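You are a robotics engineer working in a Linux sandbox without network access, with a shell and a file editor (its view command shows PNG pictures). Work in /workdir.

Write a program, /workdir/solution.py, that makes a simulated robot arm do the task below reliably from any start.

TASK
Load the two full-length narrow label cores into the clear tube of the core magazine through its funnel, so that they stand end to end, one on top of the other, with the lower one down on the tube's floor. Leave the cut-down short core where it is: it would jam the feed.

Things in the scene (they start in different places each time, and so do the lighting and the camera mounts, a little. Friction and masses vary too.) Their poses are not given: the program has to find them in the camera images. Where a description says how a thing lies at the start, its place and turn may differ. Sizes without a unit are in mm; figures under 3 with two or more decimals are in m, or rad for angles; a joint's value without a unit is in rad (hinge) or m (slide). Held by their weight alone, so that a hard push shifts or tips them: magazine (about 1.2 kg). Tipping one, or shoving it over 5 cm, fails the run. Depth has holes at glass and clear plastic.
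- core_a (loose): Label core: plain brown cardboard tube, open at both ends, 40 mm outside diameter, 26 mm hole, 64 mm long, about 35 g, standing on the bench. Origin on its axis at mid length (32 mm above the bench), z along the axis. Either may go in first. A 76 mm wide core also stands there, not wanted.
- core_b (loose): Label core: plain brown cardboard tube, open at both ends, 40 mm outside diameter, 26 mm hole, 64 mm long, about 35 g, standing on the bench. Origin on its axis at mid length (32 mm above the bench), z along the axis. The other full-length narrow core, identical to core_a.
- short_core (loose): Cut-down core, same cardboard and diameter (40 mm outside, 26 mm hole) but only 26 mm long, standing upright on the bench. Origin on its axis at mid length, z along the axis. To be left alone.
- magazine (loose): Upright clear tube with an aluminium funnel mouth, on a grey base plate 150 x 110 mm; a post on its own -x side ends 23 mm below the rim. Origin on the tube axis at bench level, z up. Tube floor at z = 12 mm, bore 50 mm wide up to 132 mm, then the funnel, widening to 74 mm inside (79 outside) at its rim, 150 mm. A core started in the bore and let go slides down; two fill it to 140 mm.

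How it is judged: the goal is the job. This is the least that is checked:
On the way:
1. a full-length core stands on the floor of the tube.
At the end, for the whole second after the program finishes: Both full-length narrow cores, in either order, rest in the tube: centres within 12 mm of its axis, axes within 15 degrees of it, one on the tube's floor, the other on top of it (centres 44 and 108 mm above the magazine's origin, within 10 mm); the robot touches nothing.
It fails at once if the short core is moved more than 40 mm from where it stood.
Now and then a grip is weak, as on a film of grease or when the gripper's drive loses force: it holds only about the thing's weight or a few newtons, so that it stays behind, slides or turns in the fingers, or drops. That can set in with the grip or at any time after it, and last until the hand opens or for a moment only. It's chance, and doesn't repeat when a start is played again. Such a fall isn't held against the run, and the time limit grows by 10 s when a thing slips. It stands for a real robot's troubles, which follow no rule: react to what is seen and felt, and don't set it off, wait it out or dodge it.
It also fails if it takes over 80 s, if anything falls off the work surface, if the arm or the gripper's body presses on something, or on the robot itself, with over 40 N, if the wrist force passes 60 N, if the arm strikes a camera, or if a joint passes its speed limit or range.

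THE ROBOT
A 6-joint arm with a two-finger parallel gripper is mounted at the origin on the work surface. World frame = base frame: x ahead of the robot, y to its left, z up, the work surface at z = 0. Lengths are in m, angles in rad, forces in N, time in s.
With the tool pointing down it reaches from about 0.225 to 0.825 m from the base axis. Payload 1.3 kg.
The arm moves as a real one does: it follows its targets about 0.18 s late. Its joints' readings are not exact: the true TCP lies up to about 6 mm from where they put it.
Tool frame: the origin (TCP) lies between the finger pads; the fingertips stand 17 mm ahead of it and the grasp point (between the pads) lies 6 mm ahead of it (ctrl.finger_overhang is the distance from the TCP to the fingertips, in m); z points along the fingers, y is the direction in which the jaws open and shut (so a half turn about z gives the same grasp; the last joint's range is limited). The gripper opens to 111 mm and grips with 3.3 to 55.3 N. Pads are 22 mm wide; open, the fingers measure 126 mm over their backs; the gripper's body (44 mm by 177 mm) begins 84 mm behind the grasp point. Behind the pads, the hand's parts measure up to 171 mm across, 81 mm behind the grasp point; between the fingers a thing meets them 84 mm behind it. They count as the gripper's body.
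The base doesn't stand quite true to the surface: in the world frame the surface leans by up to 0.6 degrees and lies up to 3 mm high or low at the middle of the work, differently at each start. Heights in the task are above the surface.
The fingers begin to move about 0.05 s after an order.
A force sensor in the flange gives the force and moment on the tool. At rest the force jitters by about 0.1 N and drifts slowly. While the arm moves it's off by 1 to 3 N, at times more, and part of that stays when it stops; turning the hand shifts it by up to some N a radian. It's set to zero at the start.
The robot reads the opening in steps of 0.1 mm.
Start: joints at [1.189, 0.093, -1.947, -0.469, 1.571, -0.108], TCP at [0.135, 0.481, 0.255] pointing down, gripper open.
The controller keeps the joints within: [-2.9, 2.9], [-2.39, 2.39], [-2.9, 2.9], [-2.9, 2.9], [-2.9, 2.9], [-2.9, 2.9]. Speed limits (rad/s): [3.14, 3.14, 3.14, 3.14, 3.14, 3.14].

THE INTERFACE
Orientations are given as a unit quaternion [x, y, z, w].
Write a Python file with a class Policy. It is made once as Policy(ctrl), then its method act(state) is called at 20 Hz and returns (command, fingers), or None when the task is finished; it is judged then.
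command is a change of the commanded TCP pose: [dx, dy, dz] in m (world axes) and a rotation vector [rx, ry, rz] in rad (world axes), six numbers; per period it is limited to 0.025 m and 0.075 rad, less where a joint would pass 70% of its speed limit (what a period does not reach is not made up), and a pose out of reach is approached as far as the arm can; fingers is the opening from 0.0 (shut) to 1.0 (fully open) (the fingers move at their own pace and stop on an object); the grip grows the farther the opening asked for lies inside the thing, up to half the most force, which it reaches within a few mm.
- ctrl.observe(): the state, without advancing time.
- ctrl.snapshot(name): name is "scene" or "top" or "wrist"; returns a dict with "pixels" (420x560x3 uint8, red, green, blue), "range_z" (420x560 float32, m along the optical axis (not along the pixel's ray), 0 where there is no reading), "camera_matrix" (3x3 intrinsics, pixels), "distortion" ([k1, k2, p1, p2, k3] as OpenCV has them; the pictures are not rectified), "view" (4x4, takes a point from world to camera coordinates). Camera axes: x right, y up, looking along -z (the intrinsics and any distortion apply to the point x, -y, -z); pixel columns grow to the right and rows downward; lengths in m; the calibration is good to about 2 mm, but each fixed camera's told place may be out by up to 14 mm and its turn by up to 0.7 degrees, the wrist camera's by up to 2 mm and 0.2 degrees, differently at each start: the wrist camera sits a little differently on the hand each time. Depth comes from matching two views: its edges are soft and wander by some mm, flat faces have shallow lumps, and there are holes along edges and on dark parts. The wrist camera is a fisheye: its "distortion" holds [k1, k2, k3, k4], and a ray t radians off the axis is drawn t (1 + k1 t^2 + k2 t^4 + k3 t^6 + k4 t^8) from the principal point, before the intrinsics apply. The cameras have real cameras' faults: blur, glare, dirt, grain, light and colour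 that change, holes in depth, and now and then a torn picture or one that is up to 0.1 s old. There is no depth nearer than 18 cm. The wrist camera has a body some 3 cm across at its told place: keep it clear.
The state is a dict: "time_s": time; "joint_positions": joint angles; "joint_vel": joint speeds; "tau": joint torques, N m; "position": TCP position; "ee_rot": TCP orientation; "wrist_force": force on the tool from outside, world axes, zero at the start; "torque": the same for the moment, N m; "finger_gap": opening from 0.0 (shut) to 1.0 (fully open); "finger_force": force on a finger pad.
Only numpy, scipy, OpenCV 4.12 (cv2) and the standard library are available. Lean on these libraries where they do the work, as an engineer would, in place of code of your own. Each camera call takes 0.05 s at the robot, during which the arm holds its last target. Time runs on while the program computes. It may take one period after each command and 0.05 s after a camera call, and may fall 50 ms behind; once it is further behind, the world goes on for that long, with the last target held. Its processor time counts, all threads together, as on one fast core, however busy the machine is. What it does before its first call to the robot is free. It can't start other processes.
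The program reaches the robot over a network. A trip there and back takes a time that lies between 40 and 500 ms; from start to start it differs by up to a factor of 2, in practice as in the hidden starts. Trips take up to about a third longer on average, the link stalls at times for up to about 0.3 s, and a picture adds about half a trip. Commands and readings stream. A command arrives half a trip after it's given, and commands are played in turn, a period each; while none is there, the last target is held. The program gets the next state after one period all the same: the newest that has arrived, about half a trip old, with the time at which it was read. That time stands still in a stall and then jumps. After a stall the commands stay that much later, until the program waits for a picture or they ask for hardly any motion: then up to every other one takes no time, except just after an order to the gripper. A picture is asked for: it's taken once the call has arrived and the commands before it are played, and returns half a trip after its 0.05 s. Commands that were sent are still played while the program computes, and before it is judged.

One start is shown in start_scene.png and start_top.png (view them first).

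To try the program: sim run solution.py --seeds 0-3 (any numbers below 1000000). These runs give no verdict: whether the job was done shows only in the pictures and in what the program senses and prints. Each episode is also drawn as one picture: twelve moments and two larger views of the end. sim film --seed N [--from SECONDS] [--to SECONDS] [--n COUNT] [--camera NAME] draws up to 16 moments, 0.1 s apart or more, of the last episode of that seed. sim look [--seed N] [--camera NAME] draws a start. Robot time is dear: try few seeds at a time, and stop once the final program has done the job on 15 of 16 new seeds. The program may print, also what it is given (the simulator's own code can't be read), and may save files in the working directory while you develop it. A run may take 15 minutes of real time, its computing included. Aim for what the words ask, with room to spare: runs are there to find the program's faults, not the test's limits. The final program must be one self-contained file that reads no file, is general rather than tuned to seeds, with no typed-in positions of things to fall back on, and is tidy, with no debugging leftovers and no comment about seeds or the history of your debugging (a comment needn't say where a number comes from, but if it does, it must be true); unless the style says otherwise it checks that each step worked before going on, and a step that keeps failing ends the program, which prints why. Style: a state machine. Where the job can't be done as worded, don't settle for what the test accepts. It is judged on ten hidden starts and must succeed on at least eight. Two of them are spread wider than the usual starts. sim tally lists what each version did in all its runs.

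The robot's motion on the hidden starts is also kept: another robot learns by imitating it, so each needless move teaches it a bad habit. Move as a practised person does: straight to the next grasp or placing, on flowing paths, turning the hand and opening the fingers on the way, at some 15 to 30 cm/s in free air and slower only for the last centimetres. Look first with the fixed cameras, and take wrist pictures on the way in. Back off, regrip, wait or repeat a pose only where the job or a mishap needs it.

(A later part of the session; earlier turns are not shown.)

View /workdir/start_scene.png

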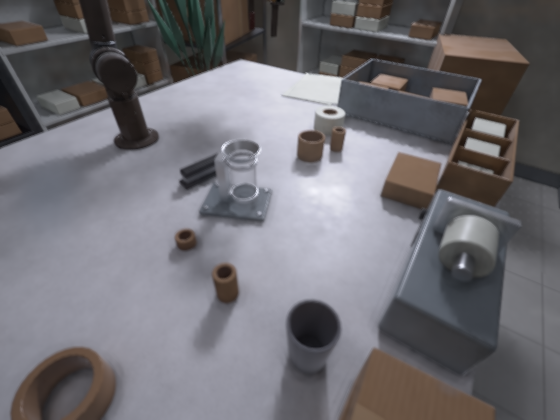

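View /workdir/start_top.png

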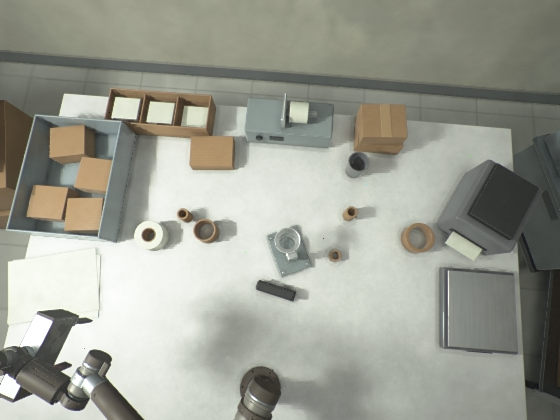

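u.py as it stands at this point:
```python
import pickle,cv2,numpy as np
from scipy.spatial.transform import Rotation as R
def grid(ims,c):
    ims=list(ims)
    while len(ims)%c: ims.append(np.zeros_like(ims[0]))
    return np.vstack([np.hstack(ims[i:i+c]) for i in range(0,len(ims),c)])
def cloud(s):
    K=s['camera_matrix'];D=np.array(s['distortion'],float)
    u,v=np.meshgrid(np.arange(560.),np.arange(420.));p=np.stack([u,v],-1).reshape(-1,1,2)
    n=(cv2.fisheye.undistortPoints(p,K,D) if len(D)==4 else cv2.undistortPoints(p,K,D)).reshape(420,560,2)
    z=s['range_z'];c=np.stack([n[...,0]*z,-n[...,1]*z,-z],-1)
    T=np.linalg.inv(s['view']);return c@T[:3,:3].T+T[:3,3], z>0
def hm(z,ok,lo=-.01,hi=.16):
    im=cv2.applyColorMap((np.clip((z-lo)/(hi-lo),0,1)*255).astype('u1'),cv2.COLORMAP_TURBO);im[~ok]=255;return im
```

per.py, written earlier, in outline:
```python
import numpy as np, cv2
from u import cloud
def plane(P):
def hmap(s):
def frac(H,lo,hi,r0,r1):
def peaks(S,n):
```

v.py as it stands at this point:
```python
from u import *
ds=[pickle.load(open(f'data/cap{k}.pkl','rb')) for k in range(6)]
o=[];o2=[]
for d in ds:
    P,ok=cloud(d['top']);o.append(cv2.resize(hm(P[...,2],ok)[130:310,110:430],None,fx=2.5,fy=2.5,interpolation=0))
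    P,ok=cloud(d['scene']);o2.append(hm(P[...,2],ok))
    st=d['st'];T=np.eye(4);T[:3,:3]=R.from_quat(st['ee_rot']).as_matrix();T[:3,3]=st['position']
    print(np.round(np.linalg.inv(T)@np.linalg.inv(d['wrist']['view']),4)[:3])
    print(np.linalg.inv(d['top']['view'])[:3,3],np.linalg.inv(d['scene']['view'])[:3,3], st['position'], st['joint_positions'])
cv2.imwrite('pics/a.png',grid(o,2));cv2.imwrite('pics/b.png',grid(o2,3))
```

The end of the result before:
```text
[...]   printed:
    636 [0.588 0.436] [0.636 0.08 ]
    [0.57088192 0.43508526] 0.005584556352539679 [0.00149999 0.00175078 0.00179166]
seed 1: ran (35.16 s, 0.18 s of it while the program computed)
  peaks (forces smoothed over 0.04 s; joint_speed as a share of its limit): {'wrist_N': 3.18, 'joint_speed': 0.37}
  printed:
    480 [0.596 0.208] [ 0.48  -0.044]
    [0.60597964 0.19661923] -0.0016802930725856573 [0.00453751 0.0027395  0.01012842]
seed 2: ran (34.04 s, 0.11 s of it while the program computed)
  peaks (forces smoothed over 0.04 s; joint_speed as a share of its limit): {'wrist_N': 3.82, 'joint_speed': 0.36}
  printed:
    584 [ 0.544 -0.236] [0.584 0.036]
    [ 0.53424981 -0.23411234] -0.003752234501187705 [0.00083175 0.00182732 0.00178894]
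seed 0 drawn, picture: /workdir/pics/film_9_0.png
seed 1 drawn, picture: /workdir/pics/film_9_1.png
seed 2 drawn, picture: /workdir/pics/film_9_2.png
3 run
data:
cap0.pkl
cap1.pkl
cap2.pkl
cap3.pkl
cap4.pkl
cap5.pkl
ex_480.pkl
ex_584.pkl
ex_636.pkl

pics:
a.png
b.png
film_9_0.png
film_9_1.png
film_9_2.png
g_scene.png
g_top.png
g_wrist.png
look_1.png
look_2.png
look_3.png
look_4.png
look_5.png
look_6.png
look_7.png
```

View /workdir/pics/film_9_1.png

```bash
cd /workdir; cat > v.py <<'E'
from u import *
import sys
from per import plane
np.set_printoptions(precision=4,suppress=True,linewidth=170)
for tag in('480','584','636'):
    log,pics=pickle.load(open(f'data/ex_{tag}.pkl','rb'))
    o=[];o2=[]
    for t,i,s,st in pics:
        if len(s['distortion'])==4:
            P,ok=cloud(s);a=s['pixels'][...,::-1].copy();cv2.putText(a,t,(5,20),0,.7,(0,255,0),2);o.append(a);o2.append(hm(P[...,2],ok))
            T=np.eye(4);T[:3,:3]=R.from_quat(st['ee_rot']).as_matrix();T[:3,3]=st['position']
            c=plane(P[ok]);print(t,i,round(st['time_s'],2),st['position'],(np.linalg.inv(T)@np.linalg.inv(s['view']))[:3,3],c,round(c@[*st['position'][:2],1],4))
    if tag=='480':
        k=[1,2,4,5,8,9,10,12,13,14,15,17]
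        cv2.imwrite('pics/a.png',grid([o[i] for i in k],3));cv2.imwrite('pics/b.png',grid([o2[i] for i in k],3))
log,pics=pickle.load(open(f'data/ex_480.pkl','rb'))
for i,(st,p,q,f) in enumerate(log):
    if i<12 or i%8==0: print(i,round(st['time_s'],2),p,(st['position']-p)*1000,(R.from_quat(st['ee_rot'])*R.from_quat(q).inv()).as_rotvec(),f,round(st['finger_gap']*111,1),round(st['finger_force'],1),st['wrist_force'].round(1))
E
python3 v.py
```

View /workdir/pics/a.png

View /workdir/pics/b.png

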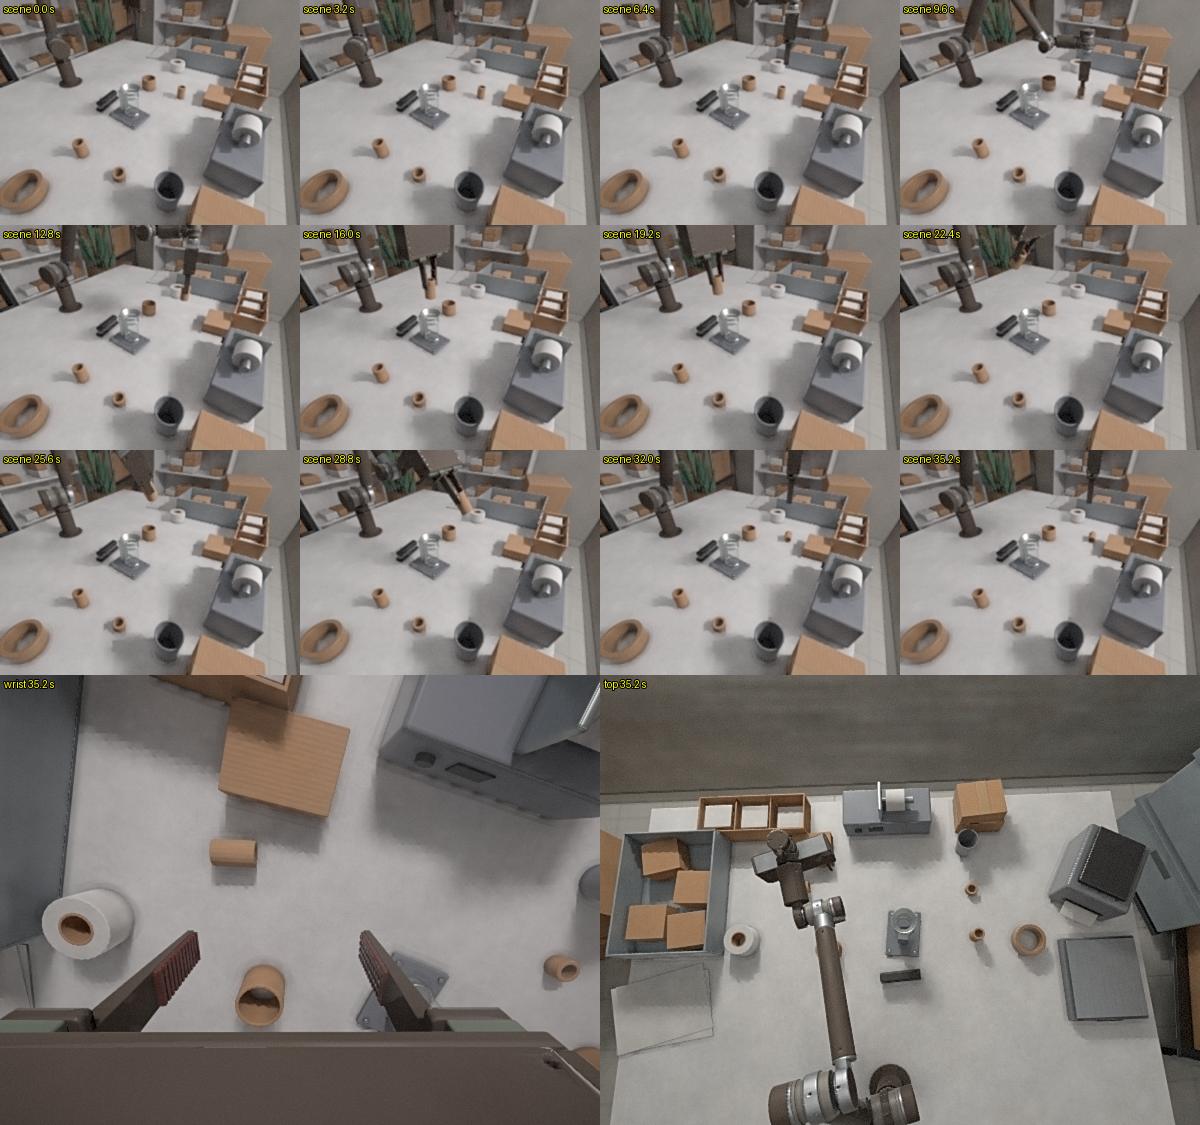

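```text
app 58 3.64 [0.4319 0.3059 0.2599] [ 0.0738 -0.0082 -0.1478] [-0.0104 -0.0009  0.0043] -0.0004
app 74 4.62 [0.565  0.2303 0.2596] [ 0.0745  0.003  -0.148 ] [-0.0103 -0.0006  0.0044] -0.0016
desc 96 5.91 [0.6029 0.2117 0.2534] [ 0.0801  0.0132 -0.1529] [-0.0103 -0.0005  0.0044] -0.0019
desc 100 6.28 [0.6009 0.211  0.2198] [ 0.0809  0.0134 -0.164 ] [-0.0104 -0.0005  0.0046] -0.0018
desc 104 6.66 [0.6007 0.2108 0.1811] [ 0.081   0.0133 -0.1633] [-0.0103 -0.0005  0.0045] -0.0017
still 126 7.93 [0.6005 0.2107 0.1501] [ 0.0803  0.0132 -0.148 ] [-0.0102 -0.0006  0.0046] -0.0016
still 126 8.11 [0.6005 0.2107 0.1501] [ 0.0803  0.0132 -0.148 ] [-0.0105 -0.0006  0.0048] -0.0016
still 126 8.27 [0.6005 0.2107 0.1501] [ 0.0803  0.0132 -0.148 ] [-0.0104 -0.0005  0.0047] -0.0016
pregrasp 159 10.1 [0.606  0.1965 0.0544] [ 0.0803  0.0132 -0.1481] [-0.0104 -0.0005  0.0049] -0.0014
grasped 184 11.52 [0.6062 0.196  0.0543] [ 0.0803  0.0132 -0.148 ] [-0.0103 -0.0005  0.0049] -0.0015
lift 199 12.45 [0.606  0.1967 0.133 ] [ 0.0788  0.0131 -0.1242] [-0.0101 -0.0006  0.0047] -0.0016
carry 226 13.98 [0.5952 0.1712 0.2612] [ 0.0895  0.0011 -0.1482] [-0.0104 -0.0005  0.0045] -0.0018
carry 232 14.46 [0.5681 0.1192 0.2607] [ 0.0924 -0.0072 -0.1475] [-0.0105 -0.0004  0.0045] -0.0015
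carry 238 14.94 [0.5333 0.0491 0.2607] [ 0.0923 -0.0118 -0.1477] [-0.0103 -0.0002  0.0044] -0.0011
carry 244 15.4 [ 0.5046 -0.0066  0.2604] [ 0.0867 -0.0054 -0.148 ] [-0.0103  0.      0.0044] -0.0008
over 270 16.88 [ 0.4845 -0.0415  0.26  ] [ 0.0803  0.0132 -0.148 ] [-0.0101  0.0002  0.0043] -0.0006
over 270 17.06 [ 0.4845 -0.0415  0.2601] [ 0.0803  0.0132 -0.148 ] [-0.0101  0.0002  0.0042] -0.0006
back 306 19.38 [ 0.4248 -0.0359  0.2601] [ 0.0803  0.0132 -0.148 ] [-0.0101  0.0002  0.0042] -0.0001
back 306 19.55 [ 0.4248 -0.0359  0.2601] [ 0.0803  0.0132 -0.148 ] [-0.0101  0.0002  0.0042] -0.0001
tilt 356 22.22 [0.4245 0.0027 0.3301] [ 0.0803  0.0133 -0.148 ] [-0.0102 -0.0033  0.004 ] -0.0003
dropw 576 33.4 [0.6108 0.1993 0.2605] [ 0.0803  0.0133 -0.1479] [-0.0102 -0.0004  0.0044] -0.0019
app 58 3.5 [0.3938 0.0256 0.2529] [ 0.0726 -0.0175 -0.1481] [ 0.0011  0.0051 -0.0029] -0.0024
app 74 4.43 [ 0.508  -0.1777  0.2535] [ 0.0703  0.0002 -0.1483] [ 0.0005  0.0054 -0.0029] -0.0037
desc 96 5.67 [ 0.5478 -0.2348  0.2466] [ 0.0797  0.0132 -0.151 ] [ 0.0001  0.0056 -0.0028] -0.0041
desc 100 6.0 [ 0.5463 -0.2333  0.2147] [ 0.0806  0.0137 -0.161 ] [ 0.0001  0.0055 -0.0028] -0.004
desc 104 6.33 [ 0.5464 -0.2324  0.176 ] [ 0.0807  0.0137 -0.1611] [ 0.0001  0.0056 -0.0026] -0.0039
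still 126 7.58 [ 0.5448 -0.2342  0.1418] [ 0.0803  0.0132 -0.148 ] [ 0.0002  0.0055 -0.0026] -0.0038
still 126 7.7 [ 0.5448 -0.2342  0.1417] [ 0.0803  0.0132 -0.148 ] [ 0.0001  0.0055 -0.0025] -0.0038
still 126 7.83 [ 0.5448 -0.2342  0.1417] [ 0.0803  0.0132 -0.148 ] [ 0.0001  0.0054 -0.0026] -0.0038
pregrasp 159 9.61 [ 0.5343 -0.234   0.0523] [ 0.0803  0.0132 -0.148 ] [ 0.0002  0.0055 -0.0023] -0.0035
grasped 184 10.99 [ 0.5343 -0.234   0.0522] [ 0.0803  0.0132 -0.148 ] [ 0.0001  0.0056 -0.0022] -0.0035
lift 199 11.88 [ 0.5318 -0.2326  0.1234] [ 0.08    0.0132 -0.1308] [ 0.      0.0055 -0.0023] -0.0036
carry 226 13.37 [ 0.5404 -0.2056  0.2537] [ 0.0823  0.0262 -0.1494] [ 0.0002  0.0055 -0.0029] -0.0039
carry 232 13.8 [ 0.5516 -0.1442  0.252 ] [ 0.081   0.0333 -0.1477] [ 0.0003  0.0054 -0.0029] -0.0035
carry 238 14.23 [ 0.5643 -0.0703  0.2518] [ 0.0796  0.0355 -0.1482] [ 0.0006  0.0052 -0.0029] -0.0029
carry 244 14.67 [ 0.5758 -0.0033  0.2535] [ 0.0776  0.0326 -0.1484] [ 0.0007  0.0052 -0.0028] -0.0025
over 270 16.1 [0.5848 0.0385 0.2517] [ 0.0803  0.0132 -0.148 ] [ 0.0009  0.0051 -0.0028] -0.0021
over 270 16.23 [0.5848 0.0384 0.2517] [ 0.0803  0.0132 -0.148 ] [ 0.0008  0.0051 -0.0028] -0.0021
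back 306 18.45 [0.525  0.0342 0.2517] [ 0.0803  0.0132 -0.148 ] [ 0.001   0.0051 -0.0029] -0.0022
back 306 18.58 [0.525  0.0342 0.2517] [ 0.0803  0.0132 -0.148 ] [ 0.0009  0.005  -0.0029] -0.0022
tilt 356 21.25 [0.4209 0.002  0.3218] [ 0.0802  0.0132 -0.148 ] [ 0.001   0.001  -0.0026] -0.0022
dropw 576 32.4 [ 0.5352 -0.2323  0.252 ] [ 0.0803  0.0132 -0.148 ] [ 0.      0.0056 -0.0028] -0.0041
app 58 3.67 [0.4293 0.4532 0.2527] [ 0.0705 -0.0043 -0.1483] [-0.0038  0.0071  0.0045] 0.0061
app 74 4.66 [0.5576 0.4381 0.2514] [ 0.0733  0.0044 -0.1483] [-0.0032  0.0067  0.0046] 0.0057
desc 96 5.93 [0.5903 0.4405 0.2465] [ 0.0801  0.0116 -0.1516] [-0.0032  0.0066  0.0047] 0.0057
desc 100 6.32 [0.5883 0.44   0.2115] [ 0.0806  0.0132 -0.1649] [-0.003   0.0068  0.0045] 0.0057
desc 104 6.7 [0.589  0.4383 0.1726] [ 0.0808  0.013  -0.1651] [-0.0031  0.0066  0.0046] 0.0056
still 126 7.98 [0.5895 0.4377 0.1418] [ 0.0803  0.0132 -0.148 ] [-0.003   0.0067  0.0044] 0.0056
still 126 8.16 [0.5895 0.4377 0.1417] [ 0.0803  0.0132 -0.148 ] [-0.0031  0.0065  0.0045] 0.0056
still 126 8.32 [0.5895 0.4377 0.1417] [ 0.0803  0.0132 -0.148 ] [-0.003   0.0066  0.0045] 0.0055
pregrasp 159 10.22 [0.5709 0.4351 0.0616] [ 0.0803  0.0132 -0.148 ] [-0.0036  0.0069  0.0045] 0.0055
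grasped 184 11.64 [0.5709 0.4351 0.0616] [ 0.0803  0.0133 -0.148 ] [-0.0032  0.0069  0.0042] 0.0054
lift 199 12.57 [0.5704 0.4348 0.1331] [ 0.0798  0.0132 -0.1281] [-0.003   0.0068  0.0042] 0.0055
carry 226 14.11 [0.5803 0.3953 0.2527] [ 0.0866 -0.0045 -0.1484] [-0.0037  0.0069  0.005 ] 0.0056
carry 232 14.59 [0.5952 0.3162 0.2523] [ 0.0876 -0.0181 -0.1481] [-0.0038  0.0071  0.0051] 0.0051
carry 238 15.07 [0.612  0.222  0.2521] [ 0.0845 -0.0184 -0.1481] [-0.0032  0.0075  0.0048] 0.0045
carry 244 15.55 [0.6283 0.1335 0.2519] [ 0.081  -0.0153 -0.1483] [-0.0022  0.0077  0.0044] 0.004
over 270 17.02 [0.6373 0.0818 0.2529] [ 0.0803  0.013  -0.1479] [-0.002   0.0079  0.0044] 0.0038
over 270 17.18 [0.6375 0.0816 0.2531] [ 0.0803  0.0132 -0.1479] [-0.0021  0.0079  0.0045] 0.0038
back 306 19.51 [0.5779 0.0742 0.2517] [ 0.0803  0.0132 -0.148 ] [-0.0022  0.0079  0.0045] 0.0038
back 306 19.68 [0.5779 0.0742 0.2517] [ 0.0803  0.0132 -0.148 ] [-0.0022  0.008   0.0045] 0.0038
tilt 356 22.36 [0.4215 0.0018 0.3217] [ 0.0803  0.0132 -0.148 ] [-0.0019  0.0045  0.0042] 0.0034
dropw 576 33.53 [0.5723 0.437  0.2513] [ 0.0803  0.0132 -0.148 ] [-0.003   0.0066  0.0046] 0.0057
0 0.0 [0.1307 0.4787 0.2454] [0. 0. 0.] [0. 0. 0.] 1.0 111.0 0.0 [0. 0. 0.]
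1 0.62 [0.1307 0.4787 0.2454] [-0.0776  0.18    0.2567] [0.0009 0.0002 0.0001] 1.0 111.0 0.0 [0.3 0.3 0. ]
2 0.67 [0.1307 0.4787 0.2454] [-0.2923 -0.6003 -1.1205] [-0.003   0.0015 -0.0001] 1.0 111.0 0.0 [ 0.2  0.7 -2.1]
3 0.72 [0.1307 0.4787 0.2454] [-0.1609 -0.1354 -0.3138] [-0.0007  0.0007  0.    ] 1.0 111.0 0.0 [-0.3  0.3 -1.6]
4 0.78 [0.1307 0.4787 0.2454] [-0.1371 -0.0459 -0.1438] [-0.0002  0.0006  0.    ] 1.0 111.0 0.0 [-0.2  1.  -1.2]
5 0.82 [0.1307 0.4787 0.2454] [-0.2842 -0.5802 -1.09  ] [-0.0029  0.0015 -0.    ] 1.0 111.0 0.0 [-0.3  0.9 -2. ]
6 0.88 [0.1307 0.4787 0.2454] [-0.1179  0.0524  0.0181] [0.0002 0.0004 0.0001] 1.0 111.0 0.0 [-0.5  0.8 -0.1]
7 0.93 [0.1307 0.4787 0.2454] [-0.1612 -0.1549 -0.3307] [-0.0008  0.0007  0.    ] 1.0 111.0 0.0 [-0.5  1.3 -0.6]
8 0.97 [0.1307 0.4787 0.2454] [-0.2802 -0.5385 -1.0171] [-0.0027  0.0014 -0.    ] 1.0 111.0 0.0 [-0.4  0.9 -1.7]
9 1.02 [0.1307 0.4787 0.2454] [-0.1205 -0.0042 -0.0763] [-0.0001  0.0005  0.    ] 1.0 111.0 0.0 [ 0.  -0.1  0.3]
10 1.07 [0.1307 0.4787 0.2454] [-0.1665 -0.1267 -0.2919] [-0.0007  0.0007  0.    ] 1.0 111.0 0.0 [-0.1 -0.1 -0.3]
11 1.12 [0.1307 0.4786 0.2454] [-0.338  -0.4374 -0.9174] [-0.0024  0.0014  0.0001] 1.0 111.0 0.0 [ 0.4 -0.1 -1.5]
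16 1.38 [0.1334 0.4771 0.2455] [-2.9483  1.2409 -0.6977] [-0.0018  0.0013  0.0056] 1.0 111.0 0.0 [-0.1  0.6 -0.1]
24 1.77 [0.1534 0.4655 0.2457] [-13.9119  11.6277   6.5036] [ 0.015  -0.0101  0.0322] 1.0 111.0 0.0 [-0.9  0.7 -1. ]
32 2.17 [0.199  0.4389 0.2461] [-31.3929  24.6054  10.7527] [ 0.0225 -0.0161  0.0711] 1.0 111.0 0.0 [ 0.5  1.3 -1.3]
40 2.58 [0.2684 0.3985 0.2468] [-49.144   34.4712   9.9211] [ 0.0185 -0.0175  0.1077] 1.0 111.0 0.0 [-1.1  1.5 -1.1]
48 2.98 [0.3524 0.3497 0.2476] [-61.5195  38.4876   9.7318] [ 0.0141 -0.0196  0.1292] 1.0 111.0 0.0 [-2.8 -0.3 -1.1]
56 3.37 [0.4381 0.2998 0.2485] [-65.1423  39.5899  10.0164] [ 0.01   -0.0225  0.1339] 1.0 111.0 0.0 [-3.4 -0.3 -1.2]
64 3.95 [0.5122 0.2567 0.2492] [-47.6071  33.2046  10.2324] [ 0.0026 -0.0273  0.1095] 1.0 111.0 0.0 [-5.2 -1.2 -3.4]
72 4.34 [0.5644 0.2264 0.2497] [-33.0986  24.2789   9.5284] [ 0.0008 -0.026   0.0749] 1.0 111.0 0.0 [-3.9 -0.5 -0.7]
80 4.92 [0.5904 0.2112 0.2499] [-14.2542  18.8033   9.9698] [ 0.0108 -0.0244  0.0381] 1.0 111.0 0.0 [-4.8 -0.2 -1.4]
88 5.32 [0.596 0.208 0.25 ] [2.3826 0.5068 9.9471] [-0.0028 -0.0286 -0.0026] 1.0 111.0 0.0 [-4.4 -0.1  0.2]
96 5.72 [0.596  0.208  0.2241] [ 4.225   3.4203 35.469 ] [ 0.0042 -0.0265 -0.0039] 1.0 111.0 0.0 [-5.1 -0.5 -0.8]
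104 6.48 [0.596  0.208  0.1514] [ 5.8008  3.148  54.564 ] [ 0.0027 -0.033  -0.0041] 1.0 111.0 0.0 [-3.4 -0.8 -0.1]
112 7.05 [0.596 0.208 0.14 ] [ 4.2992  2.6847 14.7929] [ 0.0008 -0.0268 -0.0041] 1.0 111.0 0.0 [-3.5 -0.8 -1.8]
120 7.45 [0.596 0.208 0.14 ] [ 4.6214  2.7615 10.3497] [ 0.0012 -0.0285 -0.0041] 1.0 111.0 0.0 [-4.8 -0.7 -0.3]
128 8.38 [0.5961 0.2077 0.1383] [ 4.419   2.9884 11.8031] [ 0.0011 -0.028  -0.0041] 0.7 111.0 0.0 [-4.7 -0.7  0.2]
136 8.77 [0.5985 0.2015 0.096 ] [ 2.502   8.7295 46.0049] [ 0.0013 -0.029  -0.004 ] 0.7 77.9 0.0 [-3.5  0.2 -0.2]
144 9.17 [0.6012 0.1944 0.048 ] [ 1.5324 10.4847 42.8394] [ 0.0004 -0.0265  0.0002] 0.7 77.7 0.0 [-4.5 -0.3 -1. ]
152 9.57 [0.6014 0.1939 0.0442] [ 4.0202  3.741  11.9602] [ 0.0002 -0.0274 -0.0029] 0.7 77.7 0.0 [-4.1 -0.3 -0.3]
160 10.15 [0.6014 0.1939 0.0442] [ 4.5831  2.6477 10.151 ] [ 0.0011 -0.0282 -0.0042] 0.27 77.7 0.0 [-4.7 -0.4 -0.3]
168 10.55 [0.6014 0.1939 0.0442] [ 4.7131  2.1286 10.1221] [-0.0012 -0.0288 -0.0044] 0.27 38.6 27.6 [-4.4 -0.4 -0.5]
176 10.94 [0.6014 0.1939 0.0442] [ 4.7161  2.1397 10.1357] [-0.0013 -0.0288 -0.0043] 0.27 38.6 27.6 [-4.1 -0.4 -0.5]
184 11.35 [0.6014 0.1939 0.0443] [ 4.7137  2.1405 10.0626] [-0.0013 -0.0288 -0.0043] 0.27 38.6 27.6 [-3.8 -0.5 -1.1]
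192 11.92 [0.6022 0.1943 0.0778] [  3.6646   1.7767 -23.4823] [-0.0004 -0.0265 -0.0048] 0.27 38.6 27.6 [-3.4 -0.4  0.7]
200 12.5 [0.6043 0.1956 0.1725] [  2.9985   1.4075 -30.071 ] [ 0.0022 -0.0242 -0.0063] 0.27 38.6 27.6 [-4.9 -0.   1.9]
208 12.89 [0.6058 0.1965 0.2427] [  2.5196   0.8028 -42.4467] [ 0.0015 -0.02   -0.0062] 0.27 38.6 27.6 [-2.9 -0.5 -1.3]
216 13.3 [0.6055 0.1957 0.25  ] [4.676  1.7667 3.9163] [ 0.0012 -0.0238 -0.0053] 0.27 38.6 27.6 [-4.2  0.4 -0.7]
224 13.7 [0.5894 0.1649 0.25  ] [19.3142 33.5264 13.0781] [ 0.0053 -0.0316  0.048 ] 0.27 38.6 27.6 [-4.1 -0.1 -1.9]
232 14.28 [0.5489 0.0876 0.25  ] [34.8101 65.935  10.0005] [ 0.0008 -0.0271  0.1069] 0.27 38.6 27.6 [-5.3  0.5 -0.5]
240 15.03 [0.5049 0.0036 0.25  ] [23.2118 34.8213 10.8667] [-0.0126 -0.0279  0.0536] 0.27 38.6 27.6 [-5.7 -0.3 -1.1]
248 15.53 [ 0.482  -0.0401  0.25  ] [17.2256 25.2609 10.4363] [-0.0117 -0.0265  0.0362] 0.27 38.6 27.6 [-6.1  1.2 -1.6]
256 16.0 [ 0.48  -0.044  0.25 ] [ 6.3497  5.5802 10.1486] [-0.0145 -0.0253  0.0024] 0.27 38.6 27.6 [-5.8 -0.3 -0.6]
264 16.4 [ 0.48  -0.044  0.25 ] [ 4.7014  3.3691 10.0463] [-0.0059 -0.0267 -0.0047] 0.27 38.6 27.6 [-6.2  0.3 -1.3]
272 17.5 [ 0.4784 -0.0439  0.25  ] [ 6.0813  2.2886 10.0518] [-0.0106 -0.0258 -0.0047] 0.27 38.6 27.6 [-6.4  0.8 -0.8]
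280 17.89 [ 0.4446 -0.0408  0.25  ] [32.6066  0.6346 10.0583] [-0.0105 -0.026  -0.0031] 0.27 38.6 27.6 [-5.2  1.3 -0.7]
288 18.29 [ 0.4203 -0.0385  0.25  ] [20.1497  1.5647 10.9811] [-0.0114 -0.0294 -0.0033] 0.27 38.6 27.6 [-5.5  0.4 -1.9]
296 18.7 [ 0.4203 -0.0385  0.25  ] [ 5.0185  2.543  10.2463] [-0.011  -0.0267 -0.0043] 0.27 38.6 27.6 [-5.2  0.8 -1. ]
304 19.09 [ 0.4203 -0.0385  0.25  ] [ 4.5549  2.603  10.0592] [-0.0108 -0.0259 -0.0043] 0.27 38.6 27.6 [-5.3 -0.3 -1.2]
312 19.85 [ 0.4202 -0.037   0.2528] [4.1701 1.1251 6.9513] [-0.0117 -0.0525 -0.0077] 0.27 38.6 27.6 [-5.3 -0.4 -1.4]
320 20.25 [ 0.4202 -0.0279  0.2693] [ 2.1701 -6.6024 -2.7733] [-0.0207 -0.161  -0.0223] 0.27 38.6 27.6 [-5.5  0.9 -1.7]
328 20.65 [ 0.4201 -0.0139  0.2947] [ 2.879  -9.2499 -8.7917] [-0.0186 -0.2244 -0.0288] 0.27 38.6 27.6 [-4.7  0.1 -0.7]
336 21.05 [ 0.42   -0.003   0.3145] [ 3.2641 -6.4371 -3.3439] [-0.0151 -0.1744 -0.0207] 0.27 38.6 27.6 [-3.4 -0.2 -0.3]
344 21.44 [ 0.42 -0.    0.32] [ 3.3113 -0.5582  7.5093] [-0.0096 -0.0682 -0.0064] 0.27 38.6 27.6 [-3.1 -0.1 -0.4]
352 21.84 [0.42 0.   0.32] [ 4.2248  2.3305 10.2331] [-0.0088 -0.0286  0.0011] 0.27 38.6 27.6 [-2.8  0.9  0.3]
360 22.42 [0.4209 0.     0.32  ] [ 3.6633  2.7512 10.0499] [-0.0171 -0.0185 -0.004 ] 0.27 38.6 27.6 [-3.1  0.4 -0.1]
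368 22.82 [0.4314 0.     0.32  ] [-1.9122  3.7394  9.2495] [-0.0946  0.0607 -0.06  ] 0.27 38.6 27.6 [-2.7 -0.4  0. ]
376 23.23 [0.4553 0.     0.32  ] [-12.4535   4.4425   9.2826] [-0.1806  0.1529 -0.1322] 0.27 38.6 27.6 [-2.1 -0.6 -0.9]
384 23.62 [0.4847 0.     0.32  ] [-17.5359   3.114    8.9281] [-0.2237  0.1979 -0.161 ] 0.27 38.6 27.6 [-3.  -1.8 -1.5]
392 24.02 [0.5086 0.     0.32  ] [-13.1702   3.0041   8.7439] [-0.1661  0.1498 -0.1208] 0.27 38.6 27.6 [-1.9 -0.6 -4.1]
400 24.42 [0.5191 0.     0.32  ] [-4.8187  2.8108 12.2493] [-0.0749  0.0535 -0.055 ] 0.27 38.6 27.6 [-1.6 -2.1 -4. ]
408 24.82 [ 0.5201 -0.      0.32  ] [ 3.242   2.428  11.1937] [ 0.0033 -0.0119 -0.013 ] 0.27 38.6 27.6 [-1.5 -1.8 -5. ]
416 25.22 [ 0.5223 -0.      0.3186] [ 2.1382  2.5558 10.4478] [ 0.0282 -0.0005  0.0292] 0.27 38.6 27.6 [-1.5 -0.9 -4.2]
424 25.62 [ 0.5293 -0.      0.3144] [-0.5841  1.9759  9.9115] [0.0497 0.0218 0.1121] 0.27 38.6 27.6 [-1.7 -1.9 -5.2]
432 26.02 [ 0.5403 -0.      0.3078] [-3.3454 -0.4077 11.8486] [0.0643 0.0343 0.1778] 0.27 38.6 27.6 [-3.3 -2.1 -4.2]
440 26.42 [ 0.5527 -0.      0.3004] [-4.8393 -0.0693 16.8189] [0.0606 0.0284 0.1988] 0.27 38.6 27.6 [-4.9 -1.9 -3.6]
448 26.82 [ 0.5629 -0.      0.2943] [-3.2683  0.3444 16.2572] [0.0459 0.015  0.156 ] 0.27 38.6 27.6 [-6.9 -0.5 -3.5]
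456 27.23 [ 0.5687 -0.      0.2908] [ 0.2079  0.7254 14.3975] [ 0.0254 -0.0062  0.0799] 0.27 38.6 27.6 [-7.   0.2 -4.3]
464 27.62 [ 0.57 -0.    0.29] [ 3.6062  1.6146 11.4364] [ 0.0035 -0.0234  0.0085] 0.27 38.6 27.6 [-6.8  0.3 -3.6]
472 28.02 [0.57 0.   0.29] [ 4.5099  2.8048 10.1425] [-0.003  -0.0268 -0.0078] 0.27 38.6 27.6 [-7.2  0.9 -3.6]
480 28.43 [0.5703 0.0017 0.2897] [ 4.2135  1.0719 10.4043] [-0.0025 -0.0327 -0.0109] 0.27 38.6 27.6 [-7.   0.3 -3.9]
488 28.82 [0.5741 0.0225 0.2854] [ -0.614  -16.1316   9.6201] [ 0.008  -0.086  -0.0377] 0.27 38.6 27.6 [-7.9  0.9 -4.2]
496 29.23 [0.5827 0.0693 0.2759] [ -3.4335 -38.4486  12.2593] [ 0.0212 -0.1615 -0.0714] 0.27 38.6 27.6 [-8.3  0.7 -3.9]
504 29.62 [0.5933 0.1273 0.2641] [ -5.8213 -48.6385  18.3741] [ 0.0274 -0.2055 -0.0839] 0.27 38.6 27.6 [-6.1 -0.8 -2.8]
512 30.02 [0.6019 0.1741 0.2546] [ -4.1484 -36.3322  17.248 ] [ 0.0268 -0.1667 -0.0643] 0.27 38.6 27.6 [-5.4 -1.1 -1.9]
520 30.42 [0.6057 0.1949 0.2503] [ -1.6462 -10.2681  12.6384] [ 0.0206 -0.0872 -0.0262] 0.27 38.6 27.6 [-3.4 -0.2 -1.9]
528 30.82 [0.606  0.1966 0.25  ] [ 2.4911  4.6369 10.0062] [ 0.0055 -0.0316 -0.0023] 0.27 38.6 27.6 [-3.7 -0.7 -1.1]
536 31.22 [0.606  0.1966 0.25  ] [ 3.8799  4.3496 10.0004] [ 0.0013 -0.0277 -0.0017] 1 38.6 27.6 [-4.6 -0.4 -0.9]
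544 31.62 [0.606  0.1966 0.25  ] [ 4.6905  2.9754 10.5436] [ 0.0008 -0.029  -0.0039] 1 75.4 0.0 [-5.1 -0.6 -0.4]
552 32.02 [0.606  0.1966 0.25  ] [ 4.7502  2.676  10.4516] [ 0.0008 -0.0288 -0.0043] 1 111.0 0.0 [-5.   0.3 -0.8]
560 32.42 [0.606  0.1966 0.25  ] [ 4.7928  2.6134 10.5131] [ 0.0005 -0.029  -0.0044] 1 111.0 0.0 [-5.2  0.1 -0.3]
568 32.82 [0.606  0.1966 0.25  ] [ 4.7685  2.6296 10.4659] [ 0.0005 -0.0289 -0.0043] 1 111.0 0.0 [-5.   0.1 -0.2]
```

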